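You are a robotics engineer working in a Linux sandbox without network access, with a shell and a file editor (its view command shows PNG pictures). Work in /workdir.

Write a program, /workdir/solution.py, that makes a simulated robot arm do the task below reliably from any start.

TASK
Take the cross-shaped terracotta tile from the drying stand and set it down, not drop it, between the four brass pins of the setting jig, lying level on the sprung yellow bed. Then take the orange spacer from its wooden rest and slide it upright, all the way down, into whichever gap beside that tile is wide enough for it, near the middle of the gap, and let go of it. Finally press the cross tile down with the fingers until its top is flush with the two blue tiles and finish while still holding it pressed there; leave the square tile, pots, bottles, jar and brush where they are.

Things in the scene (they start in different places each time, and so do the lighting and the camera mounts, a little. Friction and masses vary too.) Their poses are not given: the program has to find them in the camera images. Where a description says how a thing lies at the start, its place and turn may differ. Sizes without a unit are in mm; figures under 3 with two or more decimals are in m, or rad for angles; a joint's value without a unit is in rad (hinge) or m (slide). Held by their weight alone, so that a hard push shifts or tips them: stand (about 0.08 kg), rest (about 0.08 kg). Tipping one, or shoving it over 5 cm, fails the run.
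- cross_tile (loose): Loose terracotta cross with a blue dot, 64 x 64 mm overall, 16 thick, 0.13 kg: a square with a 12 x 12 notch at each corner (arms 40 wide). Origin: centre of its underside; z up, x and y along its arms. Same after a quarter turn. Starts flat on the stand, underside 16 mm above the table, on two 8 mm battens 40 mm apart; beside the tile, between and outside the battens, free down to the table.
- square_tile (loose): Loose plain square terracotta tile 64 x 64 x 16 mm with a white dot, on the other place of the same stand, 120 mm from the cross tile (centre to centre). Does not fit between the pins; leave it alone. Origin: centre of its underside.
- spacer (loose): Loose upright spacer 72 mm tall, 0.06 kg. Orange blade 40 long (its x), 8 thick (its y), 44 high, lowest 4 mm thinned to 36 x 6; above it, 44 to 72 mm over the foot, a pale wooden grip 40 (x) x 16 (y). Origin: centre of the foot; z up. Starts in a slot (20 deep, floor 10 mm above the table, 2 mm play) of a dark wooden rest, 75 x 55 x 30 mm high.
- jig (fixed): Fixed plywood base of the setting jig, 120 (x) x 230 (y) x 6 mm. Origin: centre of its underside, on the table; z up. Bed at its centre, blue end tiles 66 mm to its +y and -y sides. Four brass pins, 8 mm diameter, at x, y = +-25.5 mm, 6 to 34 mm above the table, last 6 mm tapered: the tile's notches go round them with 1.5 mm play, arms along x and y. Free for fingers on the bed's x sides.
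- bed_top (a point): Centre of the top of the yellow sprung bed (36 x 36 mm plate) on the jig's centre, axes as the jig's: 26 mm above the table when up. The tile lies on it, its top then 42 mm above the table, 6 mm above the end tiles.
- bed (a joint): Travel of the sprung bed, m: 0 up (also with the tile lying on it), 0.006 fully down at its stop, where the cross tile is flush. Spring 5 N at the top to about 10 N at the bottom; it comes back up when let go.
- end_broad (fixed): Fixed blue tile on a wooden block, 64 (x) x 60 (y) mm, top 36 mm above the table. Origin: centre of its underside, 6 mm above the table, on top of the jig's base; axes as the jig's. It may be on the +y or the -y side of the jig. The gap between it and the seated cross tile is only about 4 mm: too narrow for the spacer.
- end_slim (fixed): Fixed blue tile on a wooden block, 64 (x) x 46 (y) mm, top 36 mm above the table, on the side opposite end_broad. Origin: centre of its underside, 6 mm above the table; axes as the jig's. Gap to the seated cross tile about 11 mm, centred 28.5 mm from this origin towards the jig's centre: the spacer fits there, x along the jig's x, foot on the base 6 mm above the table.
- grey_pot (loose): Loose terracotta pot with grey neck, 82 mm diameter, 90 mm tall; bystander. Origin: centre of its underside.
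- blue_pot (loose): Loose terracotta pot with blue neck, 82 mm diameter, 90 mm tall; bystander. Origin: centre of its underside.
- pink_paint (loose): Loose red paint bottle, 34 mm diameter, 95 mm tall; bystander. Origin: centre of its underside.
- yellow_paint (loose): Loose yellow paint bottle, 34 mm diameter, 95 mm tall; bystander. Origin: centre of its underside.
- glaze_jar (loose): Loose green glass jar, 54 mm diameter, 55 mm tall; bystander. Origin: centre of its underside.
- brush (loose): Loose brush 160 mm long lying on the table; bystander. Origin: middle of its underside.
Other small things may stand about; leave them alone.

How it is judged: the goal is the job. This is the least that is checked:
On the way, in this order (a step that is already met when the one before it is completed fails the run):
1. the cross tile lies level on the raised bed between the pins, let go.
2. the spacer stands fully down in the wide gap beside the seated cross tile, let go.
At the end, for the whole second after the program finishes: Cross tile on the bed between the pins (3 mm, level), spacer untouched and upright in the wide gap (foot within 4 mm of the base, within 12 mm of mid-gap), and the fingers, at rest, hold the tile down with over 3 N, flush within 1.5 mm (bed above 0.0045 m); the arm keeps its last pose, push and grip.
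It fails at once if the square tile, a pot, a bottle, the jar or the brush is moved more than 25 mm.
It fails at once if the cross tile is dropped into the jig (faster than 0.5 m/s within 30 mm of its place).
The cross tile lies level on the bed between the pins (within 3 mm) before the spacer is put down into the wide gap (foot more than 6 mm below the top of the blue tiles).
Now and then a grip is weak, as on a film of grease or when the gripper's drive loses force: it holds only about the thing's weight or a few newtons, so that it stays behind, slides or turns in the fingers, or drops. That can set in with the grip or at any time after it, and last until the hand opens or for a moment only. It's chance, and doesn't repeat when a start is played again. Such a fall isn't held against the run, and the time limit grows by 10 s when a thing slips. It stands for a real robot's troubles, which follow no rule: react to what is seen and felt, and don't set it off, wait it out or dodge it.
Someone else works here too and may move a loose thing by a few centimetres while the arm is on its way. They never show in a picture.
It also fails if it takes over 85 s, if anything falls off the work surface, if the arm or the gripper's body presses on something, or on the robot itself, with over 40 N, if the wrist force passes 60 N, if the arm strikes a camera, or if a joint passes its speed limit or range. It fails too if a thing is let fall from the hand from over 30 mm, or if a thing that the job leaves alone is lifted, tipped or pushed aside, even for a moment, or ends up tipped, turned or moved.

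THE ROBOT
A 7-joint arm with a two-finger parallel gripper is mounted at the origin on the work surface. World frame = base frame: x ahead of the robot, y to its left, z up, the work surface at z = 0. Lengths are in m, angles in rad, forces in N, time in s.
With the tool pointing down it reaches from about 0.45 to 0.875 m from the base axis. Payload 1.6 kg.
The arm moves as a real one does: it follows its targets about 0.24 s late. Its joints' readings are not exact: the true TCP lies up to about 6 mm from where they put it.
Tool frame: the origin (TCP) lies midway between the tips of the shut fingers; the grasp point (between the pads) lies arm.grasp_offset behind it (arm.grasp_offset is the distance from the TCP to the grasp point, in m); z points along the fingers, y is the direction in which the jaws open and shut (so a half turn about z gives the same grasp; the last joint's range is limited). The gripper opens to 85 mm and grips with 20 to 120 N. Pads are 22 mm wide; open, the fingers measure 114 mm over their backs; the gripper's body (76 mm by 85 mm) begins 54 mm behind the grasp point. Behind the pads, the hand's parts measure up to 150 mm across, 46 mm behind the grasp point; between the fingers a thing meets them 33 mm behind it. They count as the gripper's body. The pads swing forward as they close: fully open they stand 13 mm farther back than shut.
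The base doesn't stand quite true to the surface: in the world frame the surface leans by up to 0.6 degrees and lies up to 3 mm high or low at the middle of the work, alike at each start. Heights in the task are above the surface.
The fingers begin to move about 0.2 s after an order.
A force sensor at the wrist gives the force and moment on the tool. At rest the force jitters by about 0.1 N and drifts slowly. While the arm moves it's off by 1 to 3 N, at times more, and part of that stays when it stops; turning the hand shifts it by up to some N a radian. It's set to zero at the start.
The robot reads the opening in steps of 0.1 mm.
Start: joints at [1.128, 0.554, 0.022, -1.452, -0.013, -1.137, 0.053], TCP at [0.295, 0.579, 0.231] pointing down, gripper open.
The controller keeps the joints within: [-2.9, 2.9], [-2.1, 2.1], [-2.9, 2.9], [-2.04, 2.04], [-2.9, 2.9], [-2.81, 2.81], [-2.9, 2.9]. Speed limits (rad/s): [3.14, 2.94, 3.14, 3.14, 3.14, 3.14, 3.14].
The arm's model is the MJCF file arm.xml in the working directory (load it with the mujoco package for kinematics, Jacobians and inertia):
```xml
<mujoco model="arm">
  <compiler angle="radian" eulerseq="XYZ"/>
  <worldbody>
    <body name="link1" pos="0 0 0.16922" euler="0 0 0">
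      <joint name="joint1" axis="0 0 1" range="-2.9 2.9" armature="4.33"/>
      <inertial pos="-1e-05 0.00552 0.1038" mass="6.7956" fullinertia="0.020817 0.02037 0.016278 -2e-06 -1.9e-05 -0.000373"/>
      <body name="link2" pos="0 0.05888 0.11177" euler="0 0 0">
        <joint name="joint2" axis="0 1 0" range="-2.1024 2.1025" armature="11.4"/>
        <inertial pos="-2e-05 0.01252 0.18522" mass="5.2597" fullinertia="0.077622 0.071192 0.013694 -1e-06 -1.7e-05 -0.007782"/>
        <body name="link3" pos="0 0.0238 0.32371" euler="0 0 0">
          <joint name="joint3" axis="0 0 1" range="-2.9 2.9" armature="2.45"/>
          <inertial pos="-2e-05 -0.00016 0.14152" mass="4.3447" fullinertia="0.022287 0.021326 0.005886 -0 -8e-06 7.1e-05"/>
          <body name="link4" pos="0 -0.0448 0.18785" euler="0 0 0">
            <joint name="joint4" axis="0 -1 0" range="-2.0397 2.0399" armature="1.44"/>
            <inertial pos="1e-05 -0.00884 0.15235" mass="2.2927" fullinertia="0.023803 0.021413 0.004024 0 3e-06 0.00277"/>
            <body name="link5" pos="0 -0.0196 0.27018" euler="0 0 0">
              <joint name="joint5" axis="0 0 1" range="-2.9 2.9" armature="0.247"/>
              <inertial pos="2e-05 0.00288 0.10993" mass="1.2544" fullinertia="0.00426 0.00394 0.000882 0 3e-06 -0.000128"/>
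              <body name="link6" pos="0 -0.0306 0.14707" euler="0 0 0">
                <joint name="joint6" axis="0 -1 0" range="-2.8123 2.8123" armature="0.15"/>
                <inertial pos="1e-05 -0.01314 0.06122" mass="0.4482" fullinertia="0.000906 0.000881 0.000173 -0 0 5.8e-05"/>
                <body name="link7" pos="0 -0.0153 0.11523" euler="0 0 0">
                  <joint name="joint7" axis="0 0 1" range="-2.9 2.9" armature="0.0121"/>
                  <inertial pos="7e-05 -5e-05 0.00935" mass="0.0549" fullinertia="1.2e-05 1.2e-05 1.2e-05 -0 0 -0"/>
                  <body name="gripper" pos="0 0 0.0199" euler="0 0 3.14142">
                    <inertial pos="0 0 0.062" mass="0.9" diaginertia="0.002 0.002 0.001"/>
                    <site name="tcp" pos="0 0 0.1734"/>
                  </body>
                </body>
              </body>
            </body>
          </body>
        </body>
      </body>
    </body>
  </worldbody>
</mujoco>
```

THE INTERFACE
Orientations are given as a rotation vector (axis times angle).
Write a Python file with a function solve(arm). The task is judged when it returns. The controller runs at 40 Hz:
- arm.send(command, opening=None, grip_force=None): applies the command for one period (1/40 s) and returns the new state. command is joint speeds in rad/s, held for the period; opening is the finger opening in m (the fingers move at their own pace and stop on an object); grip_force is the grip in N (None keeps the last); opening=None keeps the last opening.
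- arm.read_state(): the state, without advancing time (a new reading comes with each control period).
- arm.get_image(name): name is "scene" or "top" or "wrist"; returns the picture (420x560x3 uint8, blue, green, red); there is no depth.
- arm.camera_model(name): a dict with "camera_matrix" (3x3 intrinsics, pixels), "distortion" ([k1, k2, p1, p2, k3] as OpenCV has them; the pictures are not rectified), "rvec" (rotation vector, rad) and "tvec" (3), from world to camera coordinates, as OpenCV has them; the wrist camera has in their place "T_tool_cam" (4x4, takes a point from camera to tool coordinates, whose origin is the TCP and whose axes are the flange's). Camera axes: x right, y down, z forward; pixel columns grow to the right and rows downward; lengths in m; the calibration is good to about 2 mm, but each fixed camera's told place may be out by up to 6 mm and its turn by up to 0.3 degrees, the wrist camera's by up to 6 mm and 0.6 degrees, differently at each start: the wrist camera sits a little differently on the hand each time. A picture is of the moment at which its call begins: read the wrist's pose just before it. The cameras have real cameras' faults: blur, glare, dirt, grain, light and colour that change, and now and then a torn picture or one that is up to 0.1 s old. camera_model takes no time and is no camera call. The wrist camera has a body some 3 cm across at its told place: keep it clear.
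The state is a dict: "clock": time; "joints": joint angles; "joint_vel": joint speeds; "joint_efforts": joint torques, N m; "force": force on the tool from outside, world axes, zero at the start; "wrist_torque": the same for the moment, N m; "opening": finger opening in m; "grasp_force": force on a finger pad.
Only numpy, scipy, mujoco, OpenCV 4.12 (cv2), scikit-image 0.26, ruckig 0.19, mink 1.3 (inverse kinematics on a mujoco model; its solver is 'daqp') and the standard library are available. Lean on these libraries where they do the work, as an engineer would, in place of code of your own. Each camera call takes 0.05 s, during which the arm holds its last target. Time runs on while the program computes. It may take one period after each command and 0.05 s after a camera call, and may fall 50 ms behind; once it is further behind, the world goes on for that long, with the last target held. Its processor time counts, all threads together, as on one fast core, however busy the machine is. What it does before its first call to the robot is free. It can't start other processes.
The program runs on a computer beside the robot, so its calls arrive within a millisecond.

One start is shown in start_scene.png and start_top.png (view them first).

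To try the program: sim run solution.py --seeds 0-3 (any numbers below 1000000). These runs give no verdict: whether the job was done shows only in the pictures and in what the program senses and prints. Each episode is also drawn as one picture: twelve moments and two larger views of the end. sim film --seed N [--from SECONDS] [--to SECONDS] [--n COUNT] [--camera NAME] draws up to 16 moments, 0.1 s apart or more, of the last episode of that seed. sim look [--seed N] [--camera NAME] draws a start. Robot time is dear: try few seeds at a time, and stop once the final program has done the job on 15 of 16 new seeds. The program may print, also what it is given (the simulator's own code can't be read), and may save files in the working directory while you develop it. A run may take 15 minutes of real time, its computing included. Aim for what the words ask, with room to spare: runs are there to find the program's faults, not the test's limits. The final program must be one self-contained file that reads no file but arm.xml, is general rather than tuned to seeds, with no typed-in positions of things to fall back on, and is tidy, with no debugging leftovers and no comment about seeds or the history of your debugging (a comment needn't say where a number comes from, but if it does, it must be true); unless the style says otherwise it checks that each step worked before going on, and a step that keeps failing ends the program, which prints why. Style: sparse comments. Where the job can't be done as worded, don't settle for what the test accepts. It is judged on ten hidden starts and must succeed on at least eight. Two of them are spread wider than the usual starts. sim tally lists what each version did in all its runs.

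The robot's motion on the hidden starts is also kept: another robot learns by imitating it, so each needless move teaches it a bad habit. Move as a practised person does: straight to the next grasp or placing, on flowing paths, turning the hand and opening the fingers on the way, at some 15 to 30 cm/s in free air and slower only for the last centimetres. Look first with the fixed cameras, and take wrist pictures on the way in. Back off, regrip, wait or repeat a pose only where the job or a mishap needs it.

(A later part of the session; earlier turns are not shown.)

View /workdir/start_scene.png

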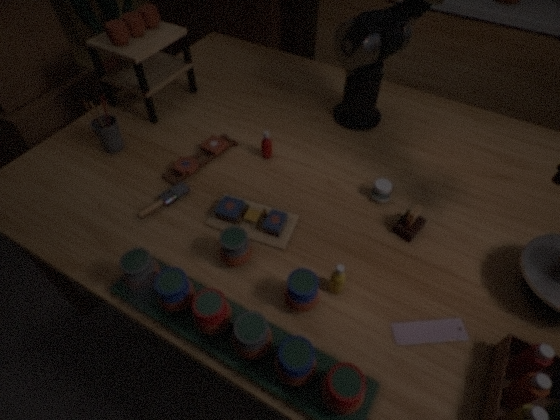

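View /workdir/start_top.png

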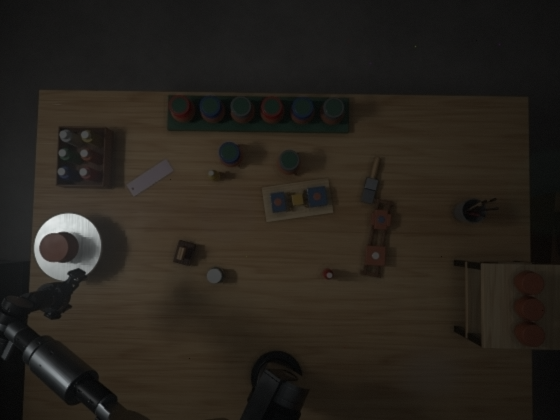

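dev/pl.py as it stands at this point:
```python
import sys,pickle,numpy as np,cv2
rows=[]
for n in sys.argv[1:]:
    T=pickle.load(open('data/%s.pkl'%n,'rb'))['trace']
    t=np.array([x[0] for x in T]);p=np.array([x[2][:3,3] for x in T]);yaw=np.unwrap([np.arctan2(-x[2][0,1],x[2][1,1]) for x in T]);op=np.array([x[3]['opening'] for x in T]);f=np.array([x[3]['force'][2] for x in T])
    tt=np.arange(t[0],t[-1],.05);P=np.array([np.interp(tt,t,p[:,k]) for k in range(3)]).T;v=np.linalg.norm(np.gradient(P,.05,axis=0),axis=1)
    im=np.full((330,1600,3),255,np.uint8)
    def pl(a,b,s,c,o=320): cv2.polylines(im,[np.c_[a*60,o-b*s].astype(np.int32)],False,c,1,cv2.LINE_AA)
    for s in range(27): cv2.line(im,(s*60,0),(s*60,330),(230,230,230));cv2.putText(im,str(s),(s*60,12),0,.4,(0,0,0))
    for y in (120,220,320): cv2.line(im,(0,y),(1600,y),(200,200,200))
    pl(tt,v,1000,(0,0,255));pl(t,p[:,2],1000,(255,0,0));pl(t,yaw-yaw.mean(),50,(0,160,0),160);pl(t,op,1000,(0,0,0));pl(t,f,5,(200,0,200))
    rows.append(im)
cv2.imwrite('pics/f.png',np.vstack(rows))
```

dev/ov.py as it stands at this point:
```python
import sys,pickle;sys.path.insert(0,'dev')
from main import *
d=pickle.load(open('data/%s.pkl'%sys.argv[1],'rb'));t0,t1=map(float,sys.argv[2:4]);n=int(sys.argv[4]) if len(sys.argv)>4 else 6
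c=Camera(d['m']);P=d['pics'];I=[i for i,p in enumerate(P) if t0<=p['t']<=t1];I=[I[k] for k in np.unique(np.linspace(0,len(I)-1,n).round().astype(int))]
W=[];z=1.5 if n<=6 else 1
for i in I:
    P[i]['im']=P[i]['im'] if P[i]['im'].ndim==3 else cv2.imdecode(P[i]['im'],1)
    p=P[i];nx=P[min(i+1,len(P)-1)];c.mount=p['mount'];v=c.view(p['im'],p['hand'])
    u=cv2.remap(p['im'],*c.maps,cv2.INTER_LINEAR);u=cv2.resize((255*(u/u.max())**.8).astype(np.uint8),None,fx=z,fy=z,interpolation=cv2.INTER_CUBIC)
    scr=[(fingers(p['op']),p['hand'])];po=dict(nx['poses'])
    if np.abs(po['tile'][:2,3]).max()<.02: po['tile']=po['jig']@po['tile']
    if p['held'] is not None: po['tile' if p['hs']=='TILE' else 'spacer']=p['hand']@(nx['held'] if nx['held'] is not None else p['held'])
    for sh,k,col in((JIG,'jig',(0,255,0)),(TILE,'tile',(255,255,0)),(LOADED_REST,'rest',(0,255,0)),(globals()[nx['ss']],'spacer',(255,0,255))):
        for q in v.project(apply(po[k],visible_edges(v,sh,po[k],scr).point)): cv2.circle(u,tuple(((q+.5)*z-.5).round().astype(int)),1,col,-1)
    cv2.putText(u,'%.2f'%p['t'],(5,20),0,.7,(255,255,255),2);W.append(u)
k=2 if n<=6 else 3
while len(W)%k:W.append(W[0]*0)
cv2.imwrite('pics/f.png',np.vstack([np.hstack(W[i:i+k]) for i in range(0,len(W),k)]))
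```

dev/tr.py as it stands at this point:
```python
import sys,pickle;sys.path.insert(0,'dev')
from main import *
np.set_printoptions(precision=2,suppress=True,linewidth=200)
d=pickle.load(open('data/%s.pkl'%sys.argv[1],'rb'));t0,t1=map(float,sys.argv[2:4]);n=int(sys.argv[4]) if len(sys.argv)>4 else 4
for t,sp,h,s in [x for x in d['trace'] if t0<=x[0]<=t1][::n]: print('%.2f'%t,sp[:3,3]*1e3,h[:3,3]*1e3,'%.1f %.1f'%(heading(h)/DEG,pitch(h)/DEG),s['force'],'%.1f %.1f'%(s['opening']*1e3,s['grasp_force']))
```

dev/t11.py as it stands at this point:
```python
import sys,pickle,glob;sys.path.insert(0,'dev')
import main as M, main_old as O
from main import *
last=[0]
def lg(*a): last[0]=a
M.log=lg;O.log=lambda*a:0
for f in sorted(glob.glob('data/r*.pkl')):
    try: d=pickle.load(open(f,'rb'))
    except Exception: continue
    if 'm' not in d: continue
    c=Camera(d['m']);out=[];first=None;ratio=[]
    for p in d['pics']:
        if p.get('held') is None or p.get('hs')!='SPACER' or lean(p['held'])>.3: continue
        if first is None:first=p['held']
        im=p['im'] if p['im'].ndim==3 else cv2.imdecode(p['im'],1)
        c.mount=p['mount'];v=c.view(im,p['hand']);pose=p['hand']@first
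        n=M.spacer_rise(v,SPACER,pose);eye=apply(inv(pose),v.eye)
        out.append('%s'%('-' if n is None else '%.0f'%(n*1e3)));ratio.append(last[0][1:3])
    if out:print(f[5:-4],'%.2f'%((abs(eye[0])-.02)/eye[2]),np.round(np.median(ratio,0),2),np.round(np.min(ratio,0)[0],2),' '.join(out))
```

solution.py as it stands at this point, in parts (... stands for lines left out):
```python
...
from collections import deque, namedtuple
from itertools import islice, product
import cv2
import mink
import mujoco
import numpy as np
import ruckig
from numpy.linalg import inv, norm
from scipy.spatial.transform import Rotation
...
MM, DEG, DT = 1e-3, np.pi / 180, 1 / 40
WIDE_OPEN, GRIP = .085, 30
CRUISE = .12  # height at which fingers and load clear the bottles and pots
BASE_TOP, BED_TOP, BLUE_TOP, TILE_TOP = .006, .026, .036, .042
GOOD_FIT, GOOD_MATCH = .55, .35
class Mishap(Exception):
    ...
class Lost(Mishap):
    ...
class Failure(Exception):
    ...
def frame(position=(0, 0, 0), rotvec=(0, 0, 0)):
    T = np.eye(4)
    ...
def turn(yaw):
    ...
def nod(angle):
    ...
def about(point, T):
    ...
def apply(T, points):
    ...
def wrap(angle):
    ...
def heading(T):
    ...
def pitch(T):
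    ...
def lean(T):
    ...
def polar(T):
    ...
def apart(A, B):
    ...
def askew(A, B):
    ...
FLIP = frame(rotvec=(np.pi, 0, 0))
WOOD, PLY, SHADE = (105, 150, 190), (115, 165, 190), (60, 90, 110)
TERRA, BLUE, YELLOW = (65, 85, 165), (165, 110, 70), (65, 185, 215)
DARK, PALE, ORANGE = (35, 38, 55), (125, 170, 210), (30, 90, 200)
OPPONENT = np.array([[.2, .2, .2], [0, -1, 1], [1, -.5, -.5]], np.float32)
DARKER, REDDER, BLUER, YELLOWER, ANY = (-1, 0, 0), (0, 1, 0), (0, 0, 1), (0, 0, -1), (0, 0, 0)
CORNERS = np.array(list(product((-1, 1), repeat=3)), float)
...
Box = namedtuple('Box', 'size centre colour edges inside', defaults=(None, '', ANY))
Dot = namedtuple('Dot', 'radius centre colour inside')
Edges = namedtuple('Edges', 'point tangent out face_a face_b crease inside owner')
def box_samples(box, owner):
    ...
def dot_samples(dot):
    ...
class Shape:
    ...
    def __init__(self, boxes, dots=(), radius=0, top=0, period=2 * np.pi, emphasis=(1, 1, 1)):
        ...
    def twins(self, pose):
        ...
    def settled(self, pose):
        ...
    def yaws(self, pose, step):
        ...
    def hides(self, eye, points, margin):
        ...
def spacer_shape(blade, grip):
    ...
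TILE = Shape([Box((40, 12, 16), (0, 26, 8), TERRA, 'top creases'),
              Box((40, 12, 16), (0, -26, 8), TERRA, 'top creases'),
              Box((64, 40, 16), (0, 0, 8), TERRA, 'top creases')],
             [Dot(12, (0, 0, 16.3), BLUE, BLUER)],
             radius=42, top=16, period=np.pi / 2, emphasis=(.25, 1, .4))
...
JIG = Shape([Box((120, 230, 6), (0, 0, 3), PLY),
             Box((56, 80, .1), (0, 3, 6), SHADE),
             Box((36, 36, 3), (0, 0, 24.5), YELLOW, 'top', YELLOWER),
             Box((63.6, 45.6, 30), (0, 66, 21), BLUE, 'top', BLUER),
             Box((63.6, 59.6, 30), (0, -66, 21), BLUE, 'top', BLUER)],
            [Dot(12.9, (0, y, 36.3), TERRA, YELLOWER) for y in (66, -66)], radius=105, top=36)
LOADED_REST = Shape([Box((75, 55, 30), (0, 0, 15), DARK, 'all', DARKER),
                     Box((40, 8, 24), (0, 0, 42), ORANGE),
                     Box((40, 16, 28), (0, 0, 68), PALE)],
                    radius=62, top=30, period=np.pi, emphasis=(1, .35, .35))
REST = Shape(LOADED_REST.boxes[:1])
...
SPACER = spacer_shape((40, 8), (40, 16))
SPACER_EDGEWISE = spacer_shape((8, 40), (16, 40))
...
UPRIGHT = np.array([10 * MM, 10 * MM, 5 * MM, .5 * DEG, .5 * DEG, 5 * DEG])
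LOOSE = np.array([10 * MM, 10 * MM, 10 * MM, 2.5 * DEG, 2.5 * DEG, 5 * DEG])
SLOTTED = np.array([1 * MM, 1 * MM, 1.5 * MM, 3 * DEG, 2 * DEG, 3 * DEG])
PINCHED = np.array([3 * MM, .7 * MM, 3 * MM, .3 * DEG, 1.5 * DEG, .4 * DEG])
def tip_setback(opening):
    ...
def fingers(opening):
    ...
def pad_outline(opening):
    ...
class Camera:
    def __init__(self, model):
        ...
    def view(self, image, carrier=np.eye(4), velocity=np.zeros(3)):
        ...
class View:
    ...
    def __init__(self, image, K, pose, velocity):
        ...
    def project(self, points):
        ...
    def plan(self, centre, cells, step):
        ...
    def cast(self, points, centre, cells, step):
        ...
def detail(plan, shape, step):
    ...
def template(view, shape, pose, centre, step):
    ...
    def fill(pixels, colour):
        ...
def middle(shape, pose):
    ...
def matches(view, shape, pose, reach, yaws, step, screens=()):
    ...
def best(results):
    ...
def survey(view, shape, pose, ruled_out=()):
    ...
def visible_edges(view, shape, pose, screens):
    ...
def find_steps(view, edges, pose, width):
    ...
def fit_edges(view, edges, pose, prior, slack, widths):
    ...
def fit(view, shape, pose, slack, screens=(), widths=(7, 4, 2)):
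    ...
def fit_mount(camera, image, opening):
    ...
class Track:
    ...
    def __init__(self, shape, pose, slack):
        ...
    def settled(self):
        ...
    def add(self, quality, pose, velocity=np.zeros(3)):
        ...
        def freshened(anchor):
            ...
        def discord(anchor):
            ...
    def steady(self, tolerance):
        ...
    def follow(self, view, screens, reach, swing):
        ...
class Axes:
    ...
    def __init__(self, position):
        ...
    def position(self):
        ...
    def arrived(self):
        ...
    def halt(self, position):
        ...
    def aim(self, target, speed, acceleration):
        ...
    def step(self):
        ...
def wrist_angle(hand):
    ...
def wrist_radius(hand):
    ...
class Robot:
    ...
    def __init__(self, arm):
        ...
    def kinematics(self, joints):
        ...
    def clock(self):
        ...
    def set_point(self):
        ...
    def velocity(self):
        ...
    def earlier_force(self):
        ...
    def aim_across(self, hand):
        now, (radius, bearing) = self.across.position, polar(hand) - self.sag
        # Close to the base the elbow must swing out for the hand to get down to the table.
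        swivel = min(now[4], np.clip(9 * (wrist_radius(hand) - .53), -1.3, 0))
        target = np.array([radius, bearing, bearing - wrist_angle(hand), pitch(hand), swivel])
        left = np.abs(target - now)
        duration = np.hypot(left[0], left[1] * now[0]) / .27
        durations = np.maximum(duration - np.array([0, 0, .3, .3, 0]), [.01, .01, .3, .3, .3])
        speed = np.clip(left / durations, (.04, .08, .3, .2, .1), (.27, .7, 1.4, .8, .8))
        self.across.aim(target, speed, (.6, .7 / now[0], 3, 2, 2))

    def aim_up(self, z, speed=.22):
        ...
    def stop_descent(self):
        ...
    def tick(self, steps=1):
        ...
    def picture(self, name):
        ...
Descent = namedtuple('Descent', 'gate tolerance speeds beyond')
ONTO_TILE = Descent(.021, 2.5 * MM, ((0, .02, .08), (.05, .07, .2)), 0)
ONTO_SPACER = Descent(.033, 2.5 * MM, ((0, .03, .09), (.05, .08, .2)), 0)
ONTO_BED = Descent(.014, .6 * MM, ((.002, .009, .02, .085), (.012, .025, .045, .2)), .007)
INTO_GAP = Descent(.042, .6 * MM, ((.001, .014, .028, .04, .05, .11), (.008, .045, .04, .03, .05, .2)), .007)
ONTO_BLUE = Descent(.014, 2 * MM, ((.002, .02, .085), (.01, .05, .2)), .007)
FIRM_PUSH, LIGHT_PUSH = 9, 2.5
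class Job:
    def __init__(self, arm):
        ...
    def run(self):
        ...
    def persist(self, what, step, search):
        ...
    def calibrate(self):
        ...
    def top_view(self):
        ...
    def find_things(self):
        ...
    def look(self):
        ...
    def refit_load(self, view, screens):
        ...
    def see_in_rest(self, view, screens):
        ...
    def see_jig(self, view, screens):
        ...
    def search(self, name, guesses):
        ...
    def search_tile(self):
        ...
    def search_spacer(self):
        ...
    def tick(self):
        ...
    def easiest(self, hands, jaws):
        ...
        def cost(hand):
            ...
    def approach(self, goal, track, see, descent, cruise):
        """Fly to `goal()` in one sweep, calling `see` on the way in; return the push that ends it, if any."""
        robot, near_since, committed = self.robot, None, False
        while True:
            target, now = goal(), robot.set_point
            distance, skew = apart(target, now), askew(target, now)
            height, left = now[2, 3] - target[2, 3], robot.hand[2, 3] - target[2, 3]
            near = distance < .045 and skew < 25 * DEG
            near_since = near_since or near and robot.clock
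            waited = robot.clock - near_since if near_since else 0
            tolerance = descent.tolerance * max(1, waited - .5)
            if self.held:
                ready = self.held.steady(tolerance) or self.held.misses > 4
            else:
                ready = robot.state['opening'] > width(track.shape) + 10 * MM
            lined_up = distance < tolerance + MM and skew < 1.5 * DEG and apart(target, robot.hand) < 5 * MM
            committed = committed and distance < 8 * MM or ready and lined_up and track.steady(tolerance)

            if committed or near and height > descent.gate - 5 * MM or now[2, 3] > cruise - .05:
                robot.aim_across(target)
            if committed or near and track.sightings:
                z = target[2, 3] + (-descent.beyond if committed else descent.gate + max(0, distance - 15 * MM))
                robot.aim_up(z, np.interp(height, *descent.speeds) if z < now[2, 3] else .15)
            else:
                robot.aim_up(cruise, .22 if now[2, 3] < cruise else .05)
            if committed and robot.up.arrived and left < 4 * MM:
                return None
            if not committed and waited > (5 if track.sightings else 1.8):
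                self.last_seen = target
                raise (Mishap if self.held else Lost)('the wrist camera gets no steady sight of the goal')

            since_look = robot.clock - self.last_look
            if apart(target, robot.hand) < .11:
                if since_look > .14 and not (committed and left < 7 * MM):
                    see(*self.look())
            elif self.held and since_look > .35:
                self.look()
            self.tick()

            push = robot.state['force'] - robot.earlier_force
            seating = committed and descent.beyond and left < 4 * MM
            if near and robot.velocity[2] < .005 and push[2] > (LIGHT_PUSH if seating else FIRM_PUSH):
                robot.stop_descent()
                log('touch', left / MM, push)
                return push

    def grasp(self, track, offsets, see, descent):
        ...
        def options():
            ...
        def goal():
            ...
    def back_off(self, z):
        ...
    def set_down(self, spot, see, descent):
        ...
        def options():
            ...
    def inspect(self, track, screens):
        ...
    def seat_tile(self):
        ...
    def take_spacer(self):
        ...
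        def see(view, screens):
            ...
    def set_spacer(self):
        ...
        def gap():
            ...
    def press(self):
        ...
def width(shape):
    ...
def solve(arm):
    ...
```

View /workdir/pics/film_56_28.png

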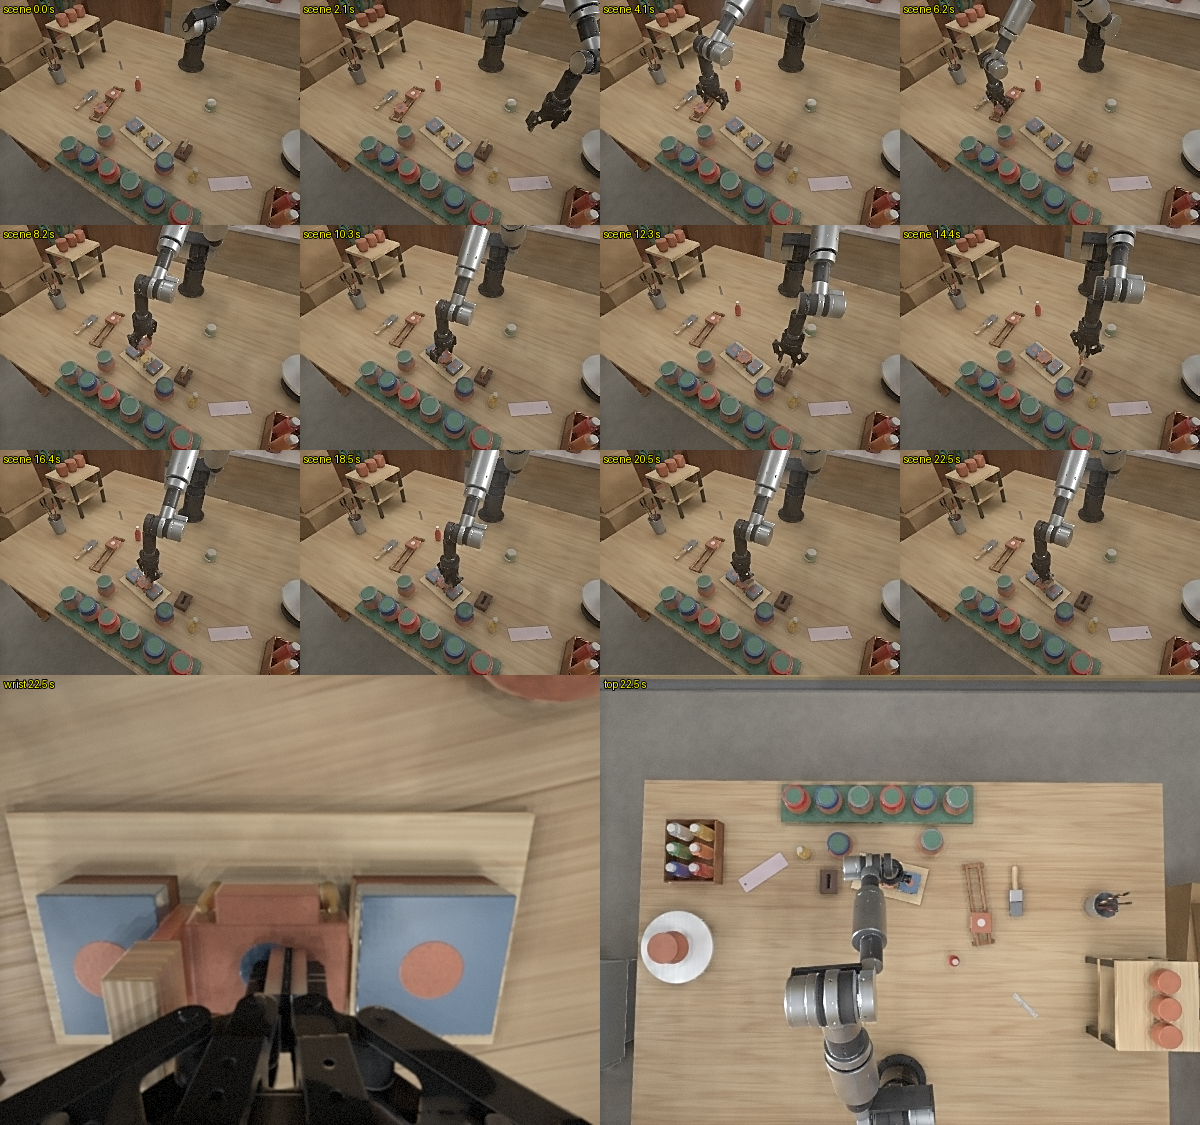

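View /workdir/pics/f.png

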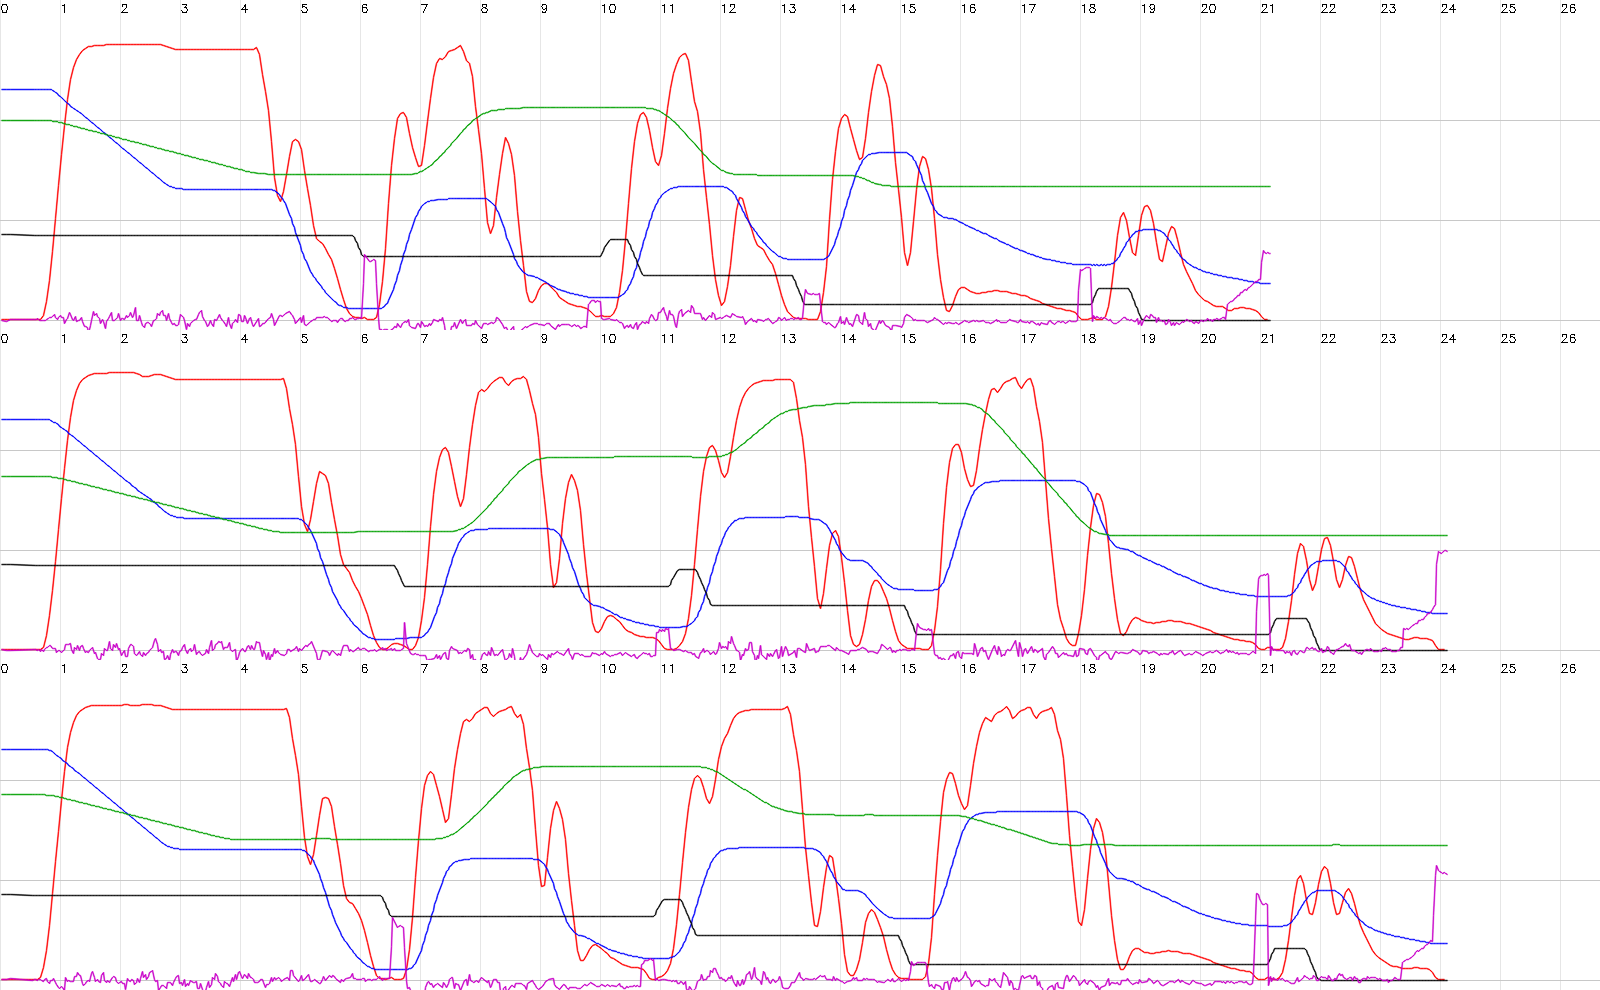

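```bash
cd /workdir && cat > dev/t14.py <<'E'
import sys,pickle,glob;sys.path.insert(0,'dev')
from main import *
for f in sorted(glob.glob('data/r*.pkl')):
    try: d=pickle.load(open(f,'rb'))
    except Exception: continue
    P=d['pics']
    if 'm' not in d or not P or 'rest' not in P[0]['poses']: continue
    t=next(p for p in P if p['held'] is not None);s=next((p for p in P if p.get('hs')=='SPACER'),None)
    print(f[5:-4],'tile %.0f'%(apart(P[0]['poses']['tile'],t['poses']['tile'])*1e3),s and 'rest %.0f'%(apart(P[0]['poses']['rest'],s['poses']['rest'])*1e3))
E
python dev/t14.py | column -c 160
python - <<'E'
s=open('dev/main.py').read()
def rep(a,b):
    global s
    assert s.count(a)==1,(s.count(a),a)
    s=s.replace(a,b)
rep("(.27, .7, 1.4, .8, .8))","(.27, .7, 1.8, .8, .8))")
rep("(.6, .7 / now[0], 3, 2, 2))","(.6, .7 / now[0], 4, 2, 2))")
rep("if apart(target, robot.hand) < .11:","if apart(target, robot.hand) < .16:")
open('dev/main.py','w').write(s)
E
cat dev/main.py dev/hooks.py > dev/run.py; sim run dev/run.py --seeds 31-34 2>&1 | cut -c1-150 | tee /tmp/o.txt; python dev/pl.py $(grep -o "r[0-9]\{11\}" /tmp/o.txt)
```

View /workdir/pics/f.png

```text
seed 31: ran (23.18 s, 0.41 s of it while the program computed)
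  peaks (forces smoothed over 0.04 s; joint_speed as a share of its limit): {'wrist_N': 15.56, 'joint_speed': 0.49}
  printed:
    done: the tile is held flush
    r24416246117
      9.60 touch -0.293 [-1.19  0.11  4.44]
     10.07 inspect [ 0.23  0.59 26.07 -0.92 -1.72 90.45]
     18.62 touch -0.892 [ 0.82 -0.18  2.87]
     18.88 inspect [ 0.22 38.2   4.96  0.01 -0.08  0.06] True
     21.10 touch 0.269 2.789
     21.82 pressing 13.954 6.096
seed 32: ran (24.11 s, 0.38 s of it while the program computed)
  peaks (forces smoothed over 0.04 s; joint_speed as a share of its limit): {'wrist_N': 14.35, 'joint_speed': 0.57}
  printed:
    done: the tile is held flush
    r24417893997
     10.42 touch 0.349 [-0.67  0.3   2.89]
     10.87 inspect [  0.23  -0.03  26.33   0.26  -0.25 -90.24]
     19.49 touch -1.184 [0.03 0.43 8.63]
     19.74 inspect [  -0.15   37.8     4.74    0.01   -0.06 -180.  ] True
     22.02 touch -0.456 2.705
     22.74 pressing 13.068 6.115
seed 33: ran (24.22 s, 0.45 s of it while the program computed)
  peaks (forces smoothed over 0.04 s; joint_speed as a share of its limit): {'wrist_N': 20.84, 'joint_speed': 0.55}
  printed:
    done: the tile is held flush
    r24413055335
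     10.71 touch -0.397 [-0.11  0.01  4.84]
     11.16 inspect [-0.2  -0.12 25.35  0.28 -0.21 89.75]
     19.71 touch 5.685 [-0.23 -0.02 10.08]
     19.96 inspect [ 0.08 38.15 11.45  0.01 -0.07  0.05] True
     22.13 touch 0.866 2.606
     22.86 pressing 16.981 6.106
seed 34: ran (23.62 s, 0.35 s of it while the program computed)
  peaks (forces smoothed over 0.04 s; joint_speed as a share of its limit): {'wrist_N': 13.94, 'joint_speed': 0.5}
  printed:
    done: the tile is held flush
    r24413272969
     10.69 touch -0.085 [-0.06 -0.21  2.86]
     11.14 inspect [ 0.39 -0.37 25.73 -0.81 -0.09 90.33]
     19.09 touch 0.757 [ 0.33 -0.09  4.65]
     19.34 inspect [ -0.09  37.18   6.58   0.    -0.07 179.99] True
     21.54 touch 0.567 2.867
     22.27 pressing 13.444 6.111
seed 31 drawn, picture: /workdir/pics/film_60_31.png
seed 32 drawn, picture: /workdir/pics/film_60_32.png
seed 33 drawn, picture: /workdir/pics/film_60_33.png
seed 34 drawn, picture: /workdir/pics/film_60_34.png
4 run
bash: column: command not found
Exception ignored on flushing sys.stdout:
BrokenPipeError: [Errno 32] Broken pipe
```

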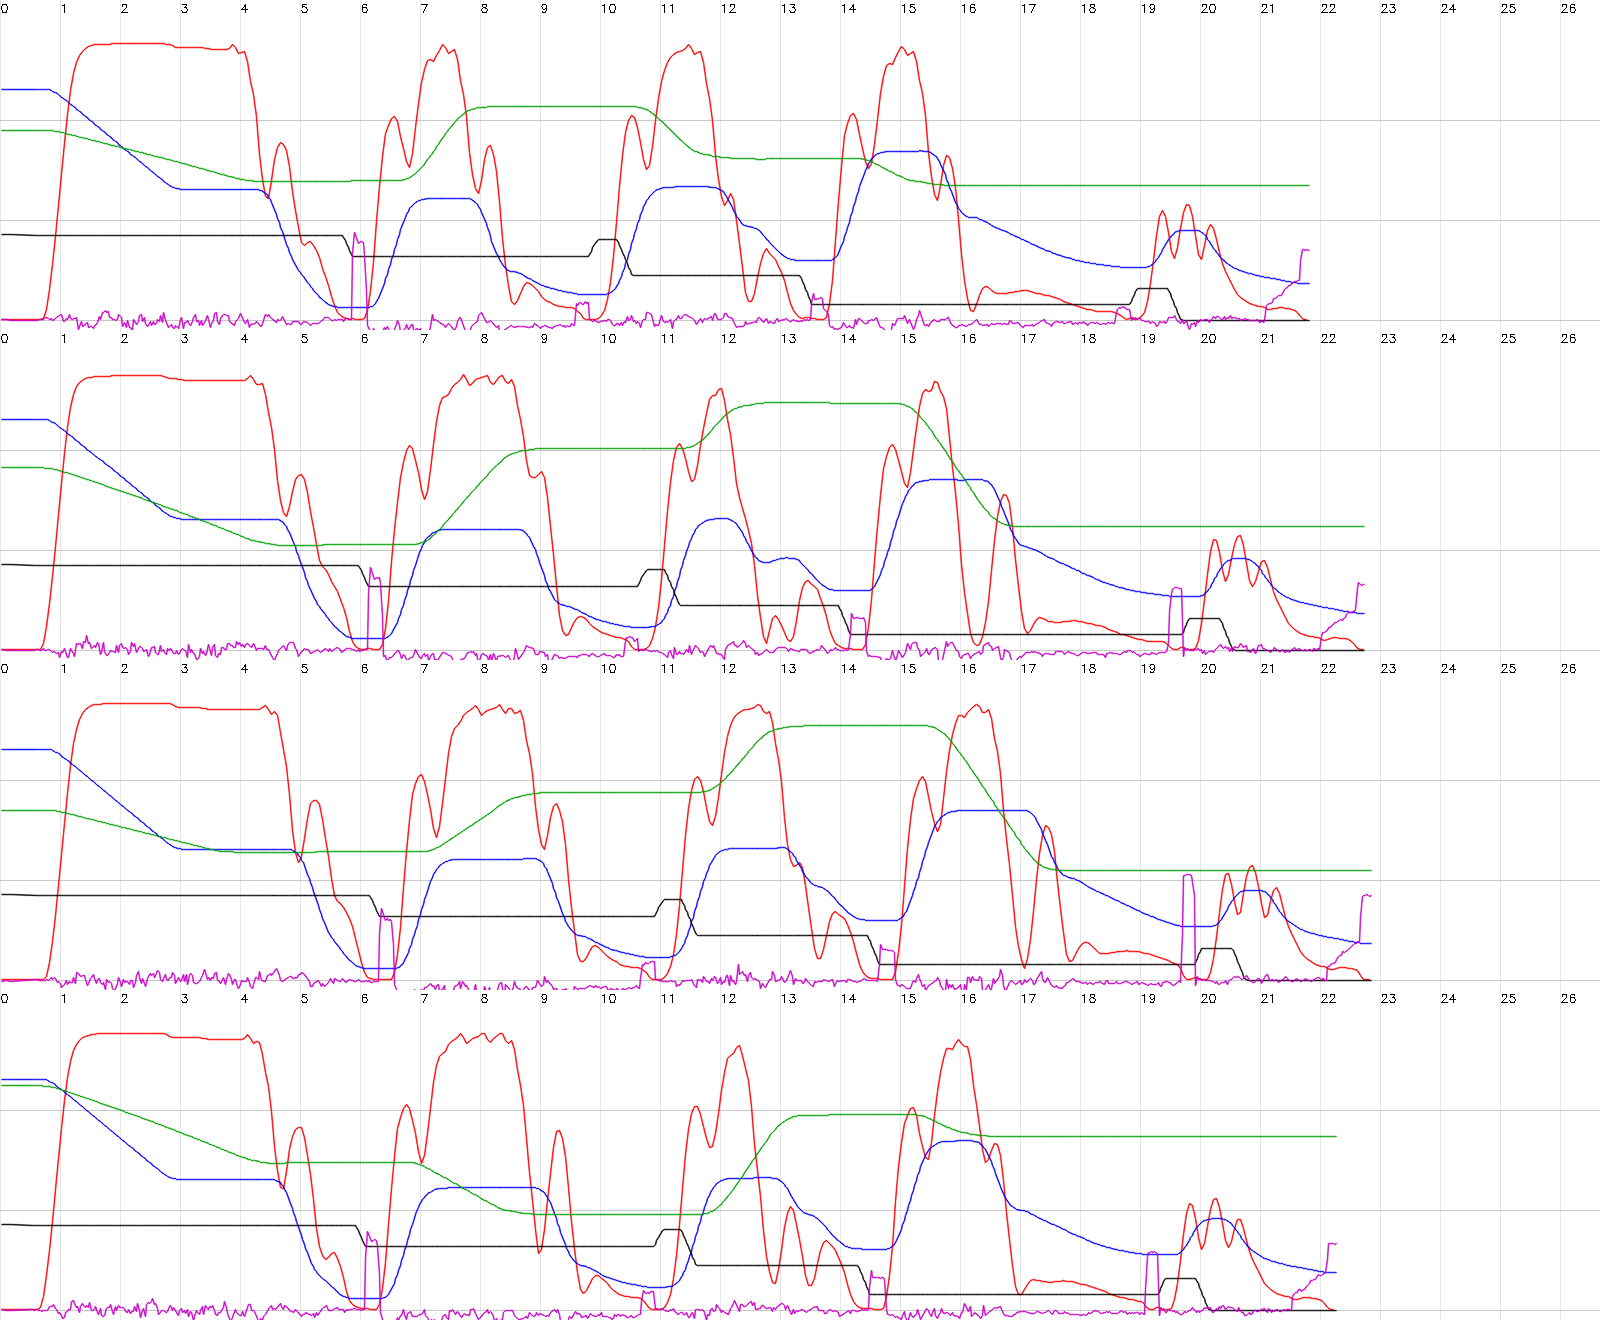

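```bash
cd /workdir && python dev/t14.py | paste - - - -; awk '$1>11.4 && $1<13.8' data/r24417893997.txt | cut -c1-110; awk '$1>13.5 && $1<20' data/r24413055335.txt | grep "rise\|gripp\|LOADED\|touch" | cut -c1-110 | paste - -; python dev/ov.py r24413055335 13.9 19.8 6
```

View /workdir/pics/f.png

```text
r22001079996 tile 14 None	r22015335063 tile 4 None	r22161586151 tile 7 None	r22166912421 tile 12 None
r22169036746 tile 4 None	r22169119508 tile 1 None	r22220056188 tile 9 None	r22223178523 tile 6 None
r22227598692 tile 7 None	r22228274210 tile 2 None	r22640487624 tile 9 rest 5	r22642571562 tile 5 rest 10
r22647109761 tile 6 rest 9	r22655279046 tile 3 rest 7	r22892046495 tile 4 rest 4	r22898545640 tile 9 rest 10
r22899705209 tile 5 rest 3	r22922949997 tile 8 rest 2	r22960351264 tile 6 rest 4	r22967603971 tile 9 rest 11
r22979742882 tile 7 rest 2	r22991019772 tile 13 rest 8	r23143118869 tile 8 rest 9	r23392286913 tile 8 rest 9
r23417873837 tile 8 rest 9	r23551131665 tile 8 rest 9	r23841067168 tile 8 rest 9	r23876935715 tile 8 rest 9
r23953987135 tile 4 rest 6	r24025228995 tile 6 rest 8	r24217374729 tile 12 rest 8	r24226130016 tile 6 rest 7
r24227341973 tile 7 rest 10	r24229831513 tile 12 rest 7	r24287897744 tile 7 rest 10	r24290488088 tile 7 rest 4
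r24290691954 tile 8 rest 9	r24297862344 tile 5 rest 5	r24413055335 tile 5 rest 2	r24413272969 tile 5 rest 8
r24416246117 tile 6 rest 8	r24417893997 tile 12 rest 8		
 11.77 match LOADED_REST 0.510 [447.5 217.5   0.    0.    0.  142.5]
 11.77 see LOADED_REST 0.618 [450.53 217.42   4.01   0.01   0.15 138.6 ]
 11.77 see SPACER 0.410 [450.66 217.73  13.84   0.09  -0.39 139.  ]
 11.94 match LOADED_REST 0.596 [442.98 222.48   4.01   0.     0.   138.6 ]
 11.94 see LOADED_REST 0.667 [443.82 220.34  -5.42   0.02  -0.14 137.02]
 11.94 see SPACER 0.559 [444.35 221.76   4.56  -0.18   2.28 136.78]
 12.12 match LOADED_REST 0.720 [443.88 222.8   -5.42   0.     0.   137.02]
 12.12 see LOADED_REST 0.731 [443.4  223.94   1.3    0.06  -0.01 137.41]
 12.12 see SPACER 0.833 [443.61 223.99  11.91  -0.15   1.17 137.71]
 12.29 match LOADED_REST 0.770 [445.66 222.65   2.8    0.     0.   138.01]
 12.29 see LOADED_REST 0.846 [443.68 224.02   1.55   0.06   0.08 137.52]
 12.29 see SPACER 0.680 [443.53 224.39  11.29  -0.25   0.5  137.08]
 12.47 see LOADED_REST 0.872 [443.06 224.78   1.92   0.     0.3  137.49]
 12.47 see SPACER 0.894 [443.27 225.2   11.87  -0.37  -0.46 137.53]
 12.64 see LOADED_REST 0.844 [443.1  224.85   2.2   -0.04   0.42 137.5 ]
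 12.64 see SPACER 0.935 [443.3  225.    11.6   -0.24  -0.35 137.65]
 12.82 see LOADED_REST 0.865 [443.08 224.83   2.2    0.01   0.39 137.47]
 12.82 see SPACER 0.949 [443.41 224.81  11.48  -0.24  -0.2  137.5 ]
 12.99 see LOADED_REST 0.841 [443.08 224.92   2.28  -0.08   0.31 137.49]
 12.99 see SPACER 0.971 [443.22 224.88  11.36  -0.17  -0.39 137.4 ]
 13.17 see LOADED_REST 0.810 [443.11 224.86   2.24  -0.04   0.4  137.49]
 13.17 see SPACER 0.986 [443.3  224.87  11.41  -0.23  -0.27 137.32]
 13.34 see LOADED_REST 0.839 [443.07 224.88   2.26  -0.     0.51 137.58]
 13.34 see SPACER 0.978 [443.22 224.91  11.41  -0.2   -0.31 137.3 ]
 13.52 see LOADED_REST 0.762 [443.26 224.18  -1.31  -0.07   0.43 137.67]
 13.52 see SPACER 0.917 [443.56 224.71   8.47  -0.33  -0.12 137.32]
 13.69 see LOADED_REST 0.770 [443.1  224.93   1.84   0.01   0.53 137.47]
 13.69 see SPACER 0.976 [443.27 224.82  11.06  -0.15  -0.27 137.37]
 13.63 see LOADED_REST 0.814 [379.56 344.89   2.7   -0.01   0.24 160.17]	 13.81 see LOADED_REST 0.856 [379.84 344.89   0.3    0.12   0.07 160.07]
 13.98 see LOADED_REST 0.788 [379.61 344.88   2.53  -0.03   0.21 160.09]	 14.16 see LOADED_REST 0.745 [379.54 344.97   2.69  -0.06   0.22 160.1 ]
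 14.68 gripped 0.016 25.582	 14.71 rise 0.544 0.236 0.000
 15.11 rise 0.533 0.201 1.000	 15.51 rise 0.422 0.170 0.500
 15.91 rise 0.520 0.115 0.000	 16.23 rise 0.512 0.086 0.000
 16.41 rise 0.461 0.095 0.500	 16.58 rise 0.473 0.099 1.000
 16.76 rise 0.419 0.113 1.500	 16.93 rise 0.344 0.255 0.500
 17.11 rise 0.381 0.441 -0.500	 17.28 rise 0.260 0.299 -1.000
 17.46 rise 0.256 0.357 -1.000	 17.63 rise 0.214 0.036 8.000
 17.81 rise 0.128 0.130 5.500	 17.98 rise 0.163 0.113 0.500
 18.16 rise 0.223 0.073 2.000	 18.33 rise 0.155 0.177 -0.500
 18.51 rise 0.180 0.064 2.000	 18.68 rise 0.183 0.193 -0.500
 18.86 rise 0.168 0.197 -0.500	 19.03 rise 0.197 0.184 -0.500
 19.21 rise 0.126 0.119 0.000	 19.38 rise 0.198 0.082 2.000
 19.56 rise 0.164 0.139 0.000	 19.71 touch 5.685 [-0.23 -0.02 10.08]
```

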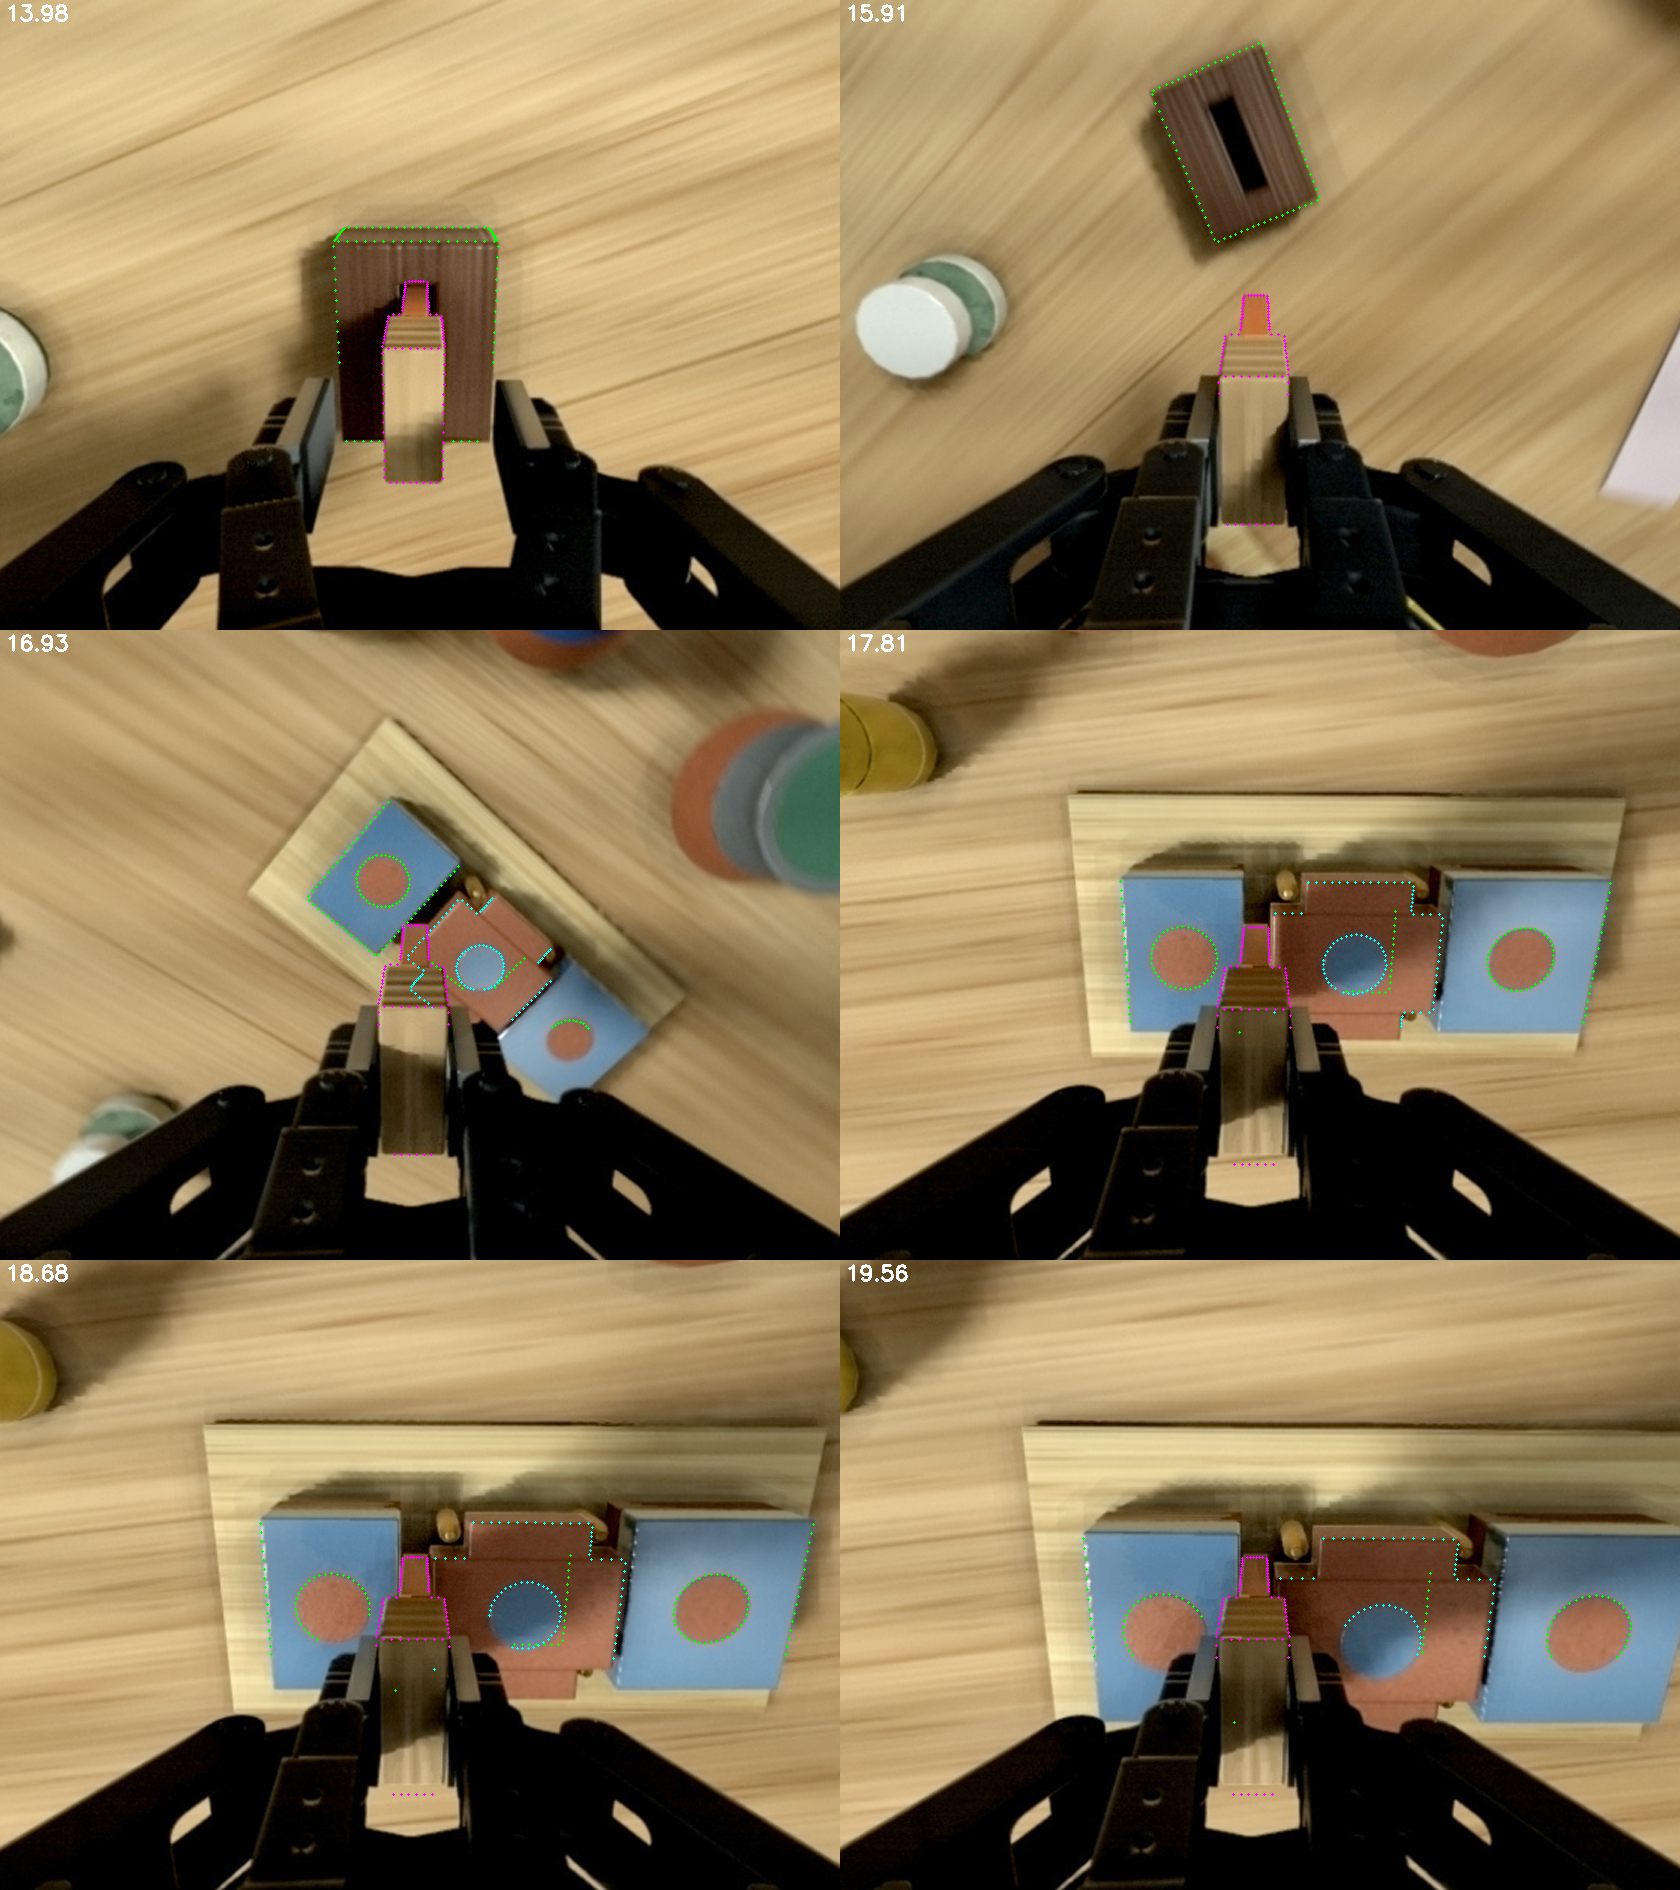

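```bash
cd /workdir && python dev/tr.py r24417893997 11.7 13.2 2
```

```text
11.72 [522.76 163.19 130.  ] [561.09 123.39 127.94] 96.1 -0.1 [ 2.56  0.73 -0.49] 44.0 0.0
11.77 [508.5  177.43 130.  ] [553.56 131.63 129.37] 99.5 -0.1 [ 1.97  1.23 -0.44] 44.0 0.0
11.87 [493.84 190.92 130.  ] [536.77 150.1  130.71] 107.3 -0.0 [-0.81  0.96  0.52] 44.0 0.0
11.92 [483.81 199.12 129.99] [528.1  159.32 131.12] 111.2 -0.0 [-1.12 -1.75 -0.14] 44.0 0.0
12.02 [465.21 211.75 128.19] [509.78 177.55 131.35] 118.9 -0.0 [ 0.72 -0.54 -0.93] 44.0 0.0
12.07 [457.81 216.05 125.36] [499.86 186.38 131.34] 122.3 -0.0 [ 0.94 -0.23 -1.89] 44.0 0.0
12.12 [448.85 220.51 117.85] [490.64 194.21 131.22] 125.3 -0.0 [0.76 0.74 0.8 ] 44.0 0.0
12.22 [443.79 222.54 107.8 ] [473.27 207.24 128.78] 130.0 0.0 [0.61 0.07 1.65] 44.0 0.0
12.27 [443.02 222.76 100.84] [465.81 211.81 126.25] 131.7 0.1 [0.77 0.21 0.88] 44.0 0.0
12.37 [445.97 221.05  89.47] [454.89 218.82 117.68] 133.7 0.0 [ 0.84 -0.2   1.52] 44.0 0.0
12.42 [448.21 219.7   86.33] [451.46 220.49 111.81] 134.3 0.0 [1.56 0.49 1.24] 44.0 0.0
12.47 [450.46 217.97  84.98] [449.38 221.07 105.67] 134.8 0.0 [0.7  1.05 0.84] 44.0 0.0
12.57 [450.75 217.51  85.8 ] [448.52 220.62  94.81] 136.1 0.0 [ 0.06  0.12 -0.16] 44.0 0.0
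12.62 [450.1  217.98  87.08] [448.88 220.05  91.11] 136.6 0.0 [ 0.47  0.72 -0.56] 44.0 0.0
12.72 [446.28 220.69  90.69] [449.76 218.89  87.71] 137.4 0.0 [ 1.59  0.55 -0.56] 44.0 0.0
12.77 [444.41 222.32  91.67] [449.73 218.78  87.63] 137.6 0.0 [1.55 0.81 0.04] 44.0 0.0
12.82 [443.22 224.07  91.86] [449.4  218.69  87.96] 137.6 0.0 [ 1.69  0.32 -0.5 ] 44.0 0.0
12.92 [443.11 224.35  91.84] [447.66 220.4   89.82] 137.4 -0.0 [1.41 0.65 0.09] 44.0 0.0
12.97 [443.13 224.42  91.63] [446.84 221.56  90.84] 137.5 0.0 [1.29 0.43 0.55] 44.0 0.0
13.07 [443.13 224.42  90.64] [445.42 223.41  91.96] 137.5 0.0 [1.24 0.29 0.5 ] 44.0 0.0
13.12 [443.15 224.42  88.71] [444.92 223.92  92.02] 137.5 0.0 [1.46 0.37 0.12] 44.0 0.0
13.17 [443.15 224.42  83.46] [444.54 224.21  91.94] 137.5 0.0 [1.44 0.44 0.21] 44.0 0.0
```

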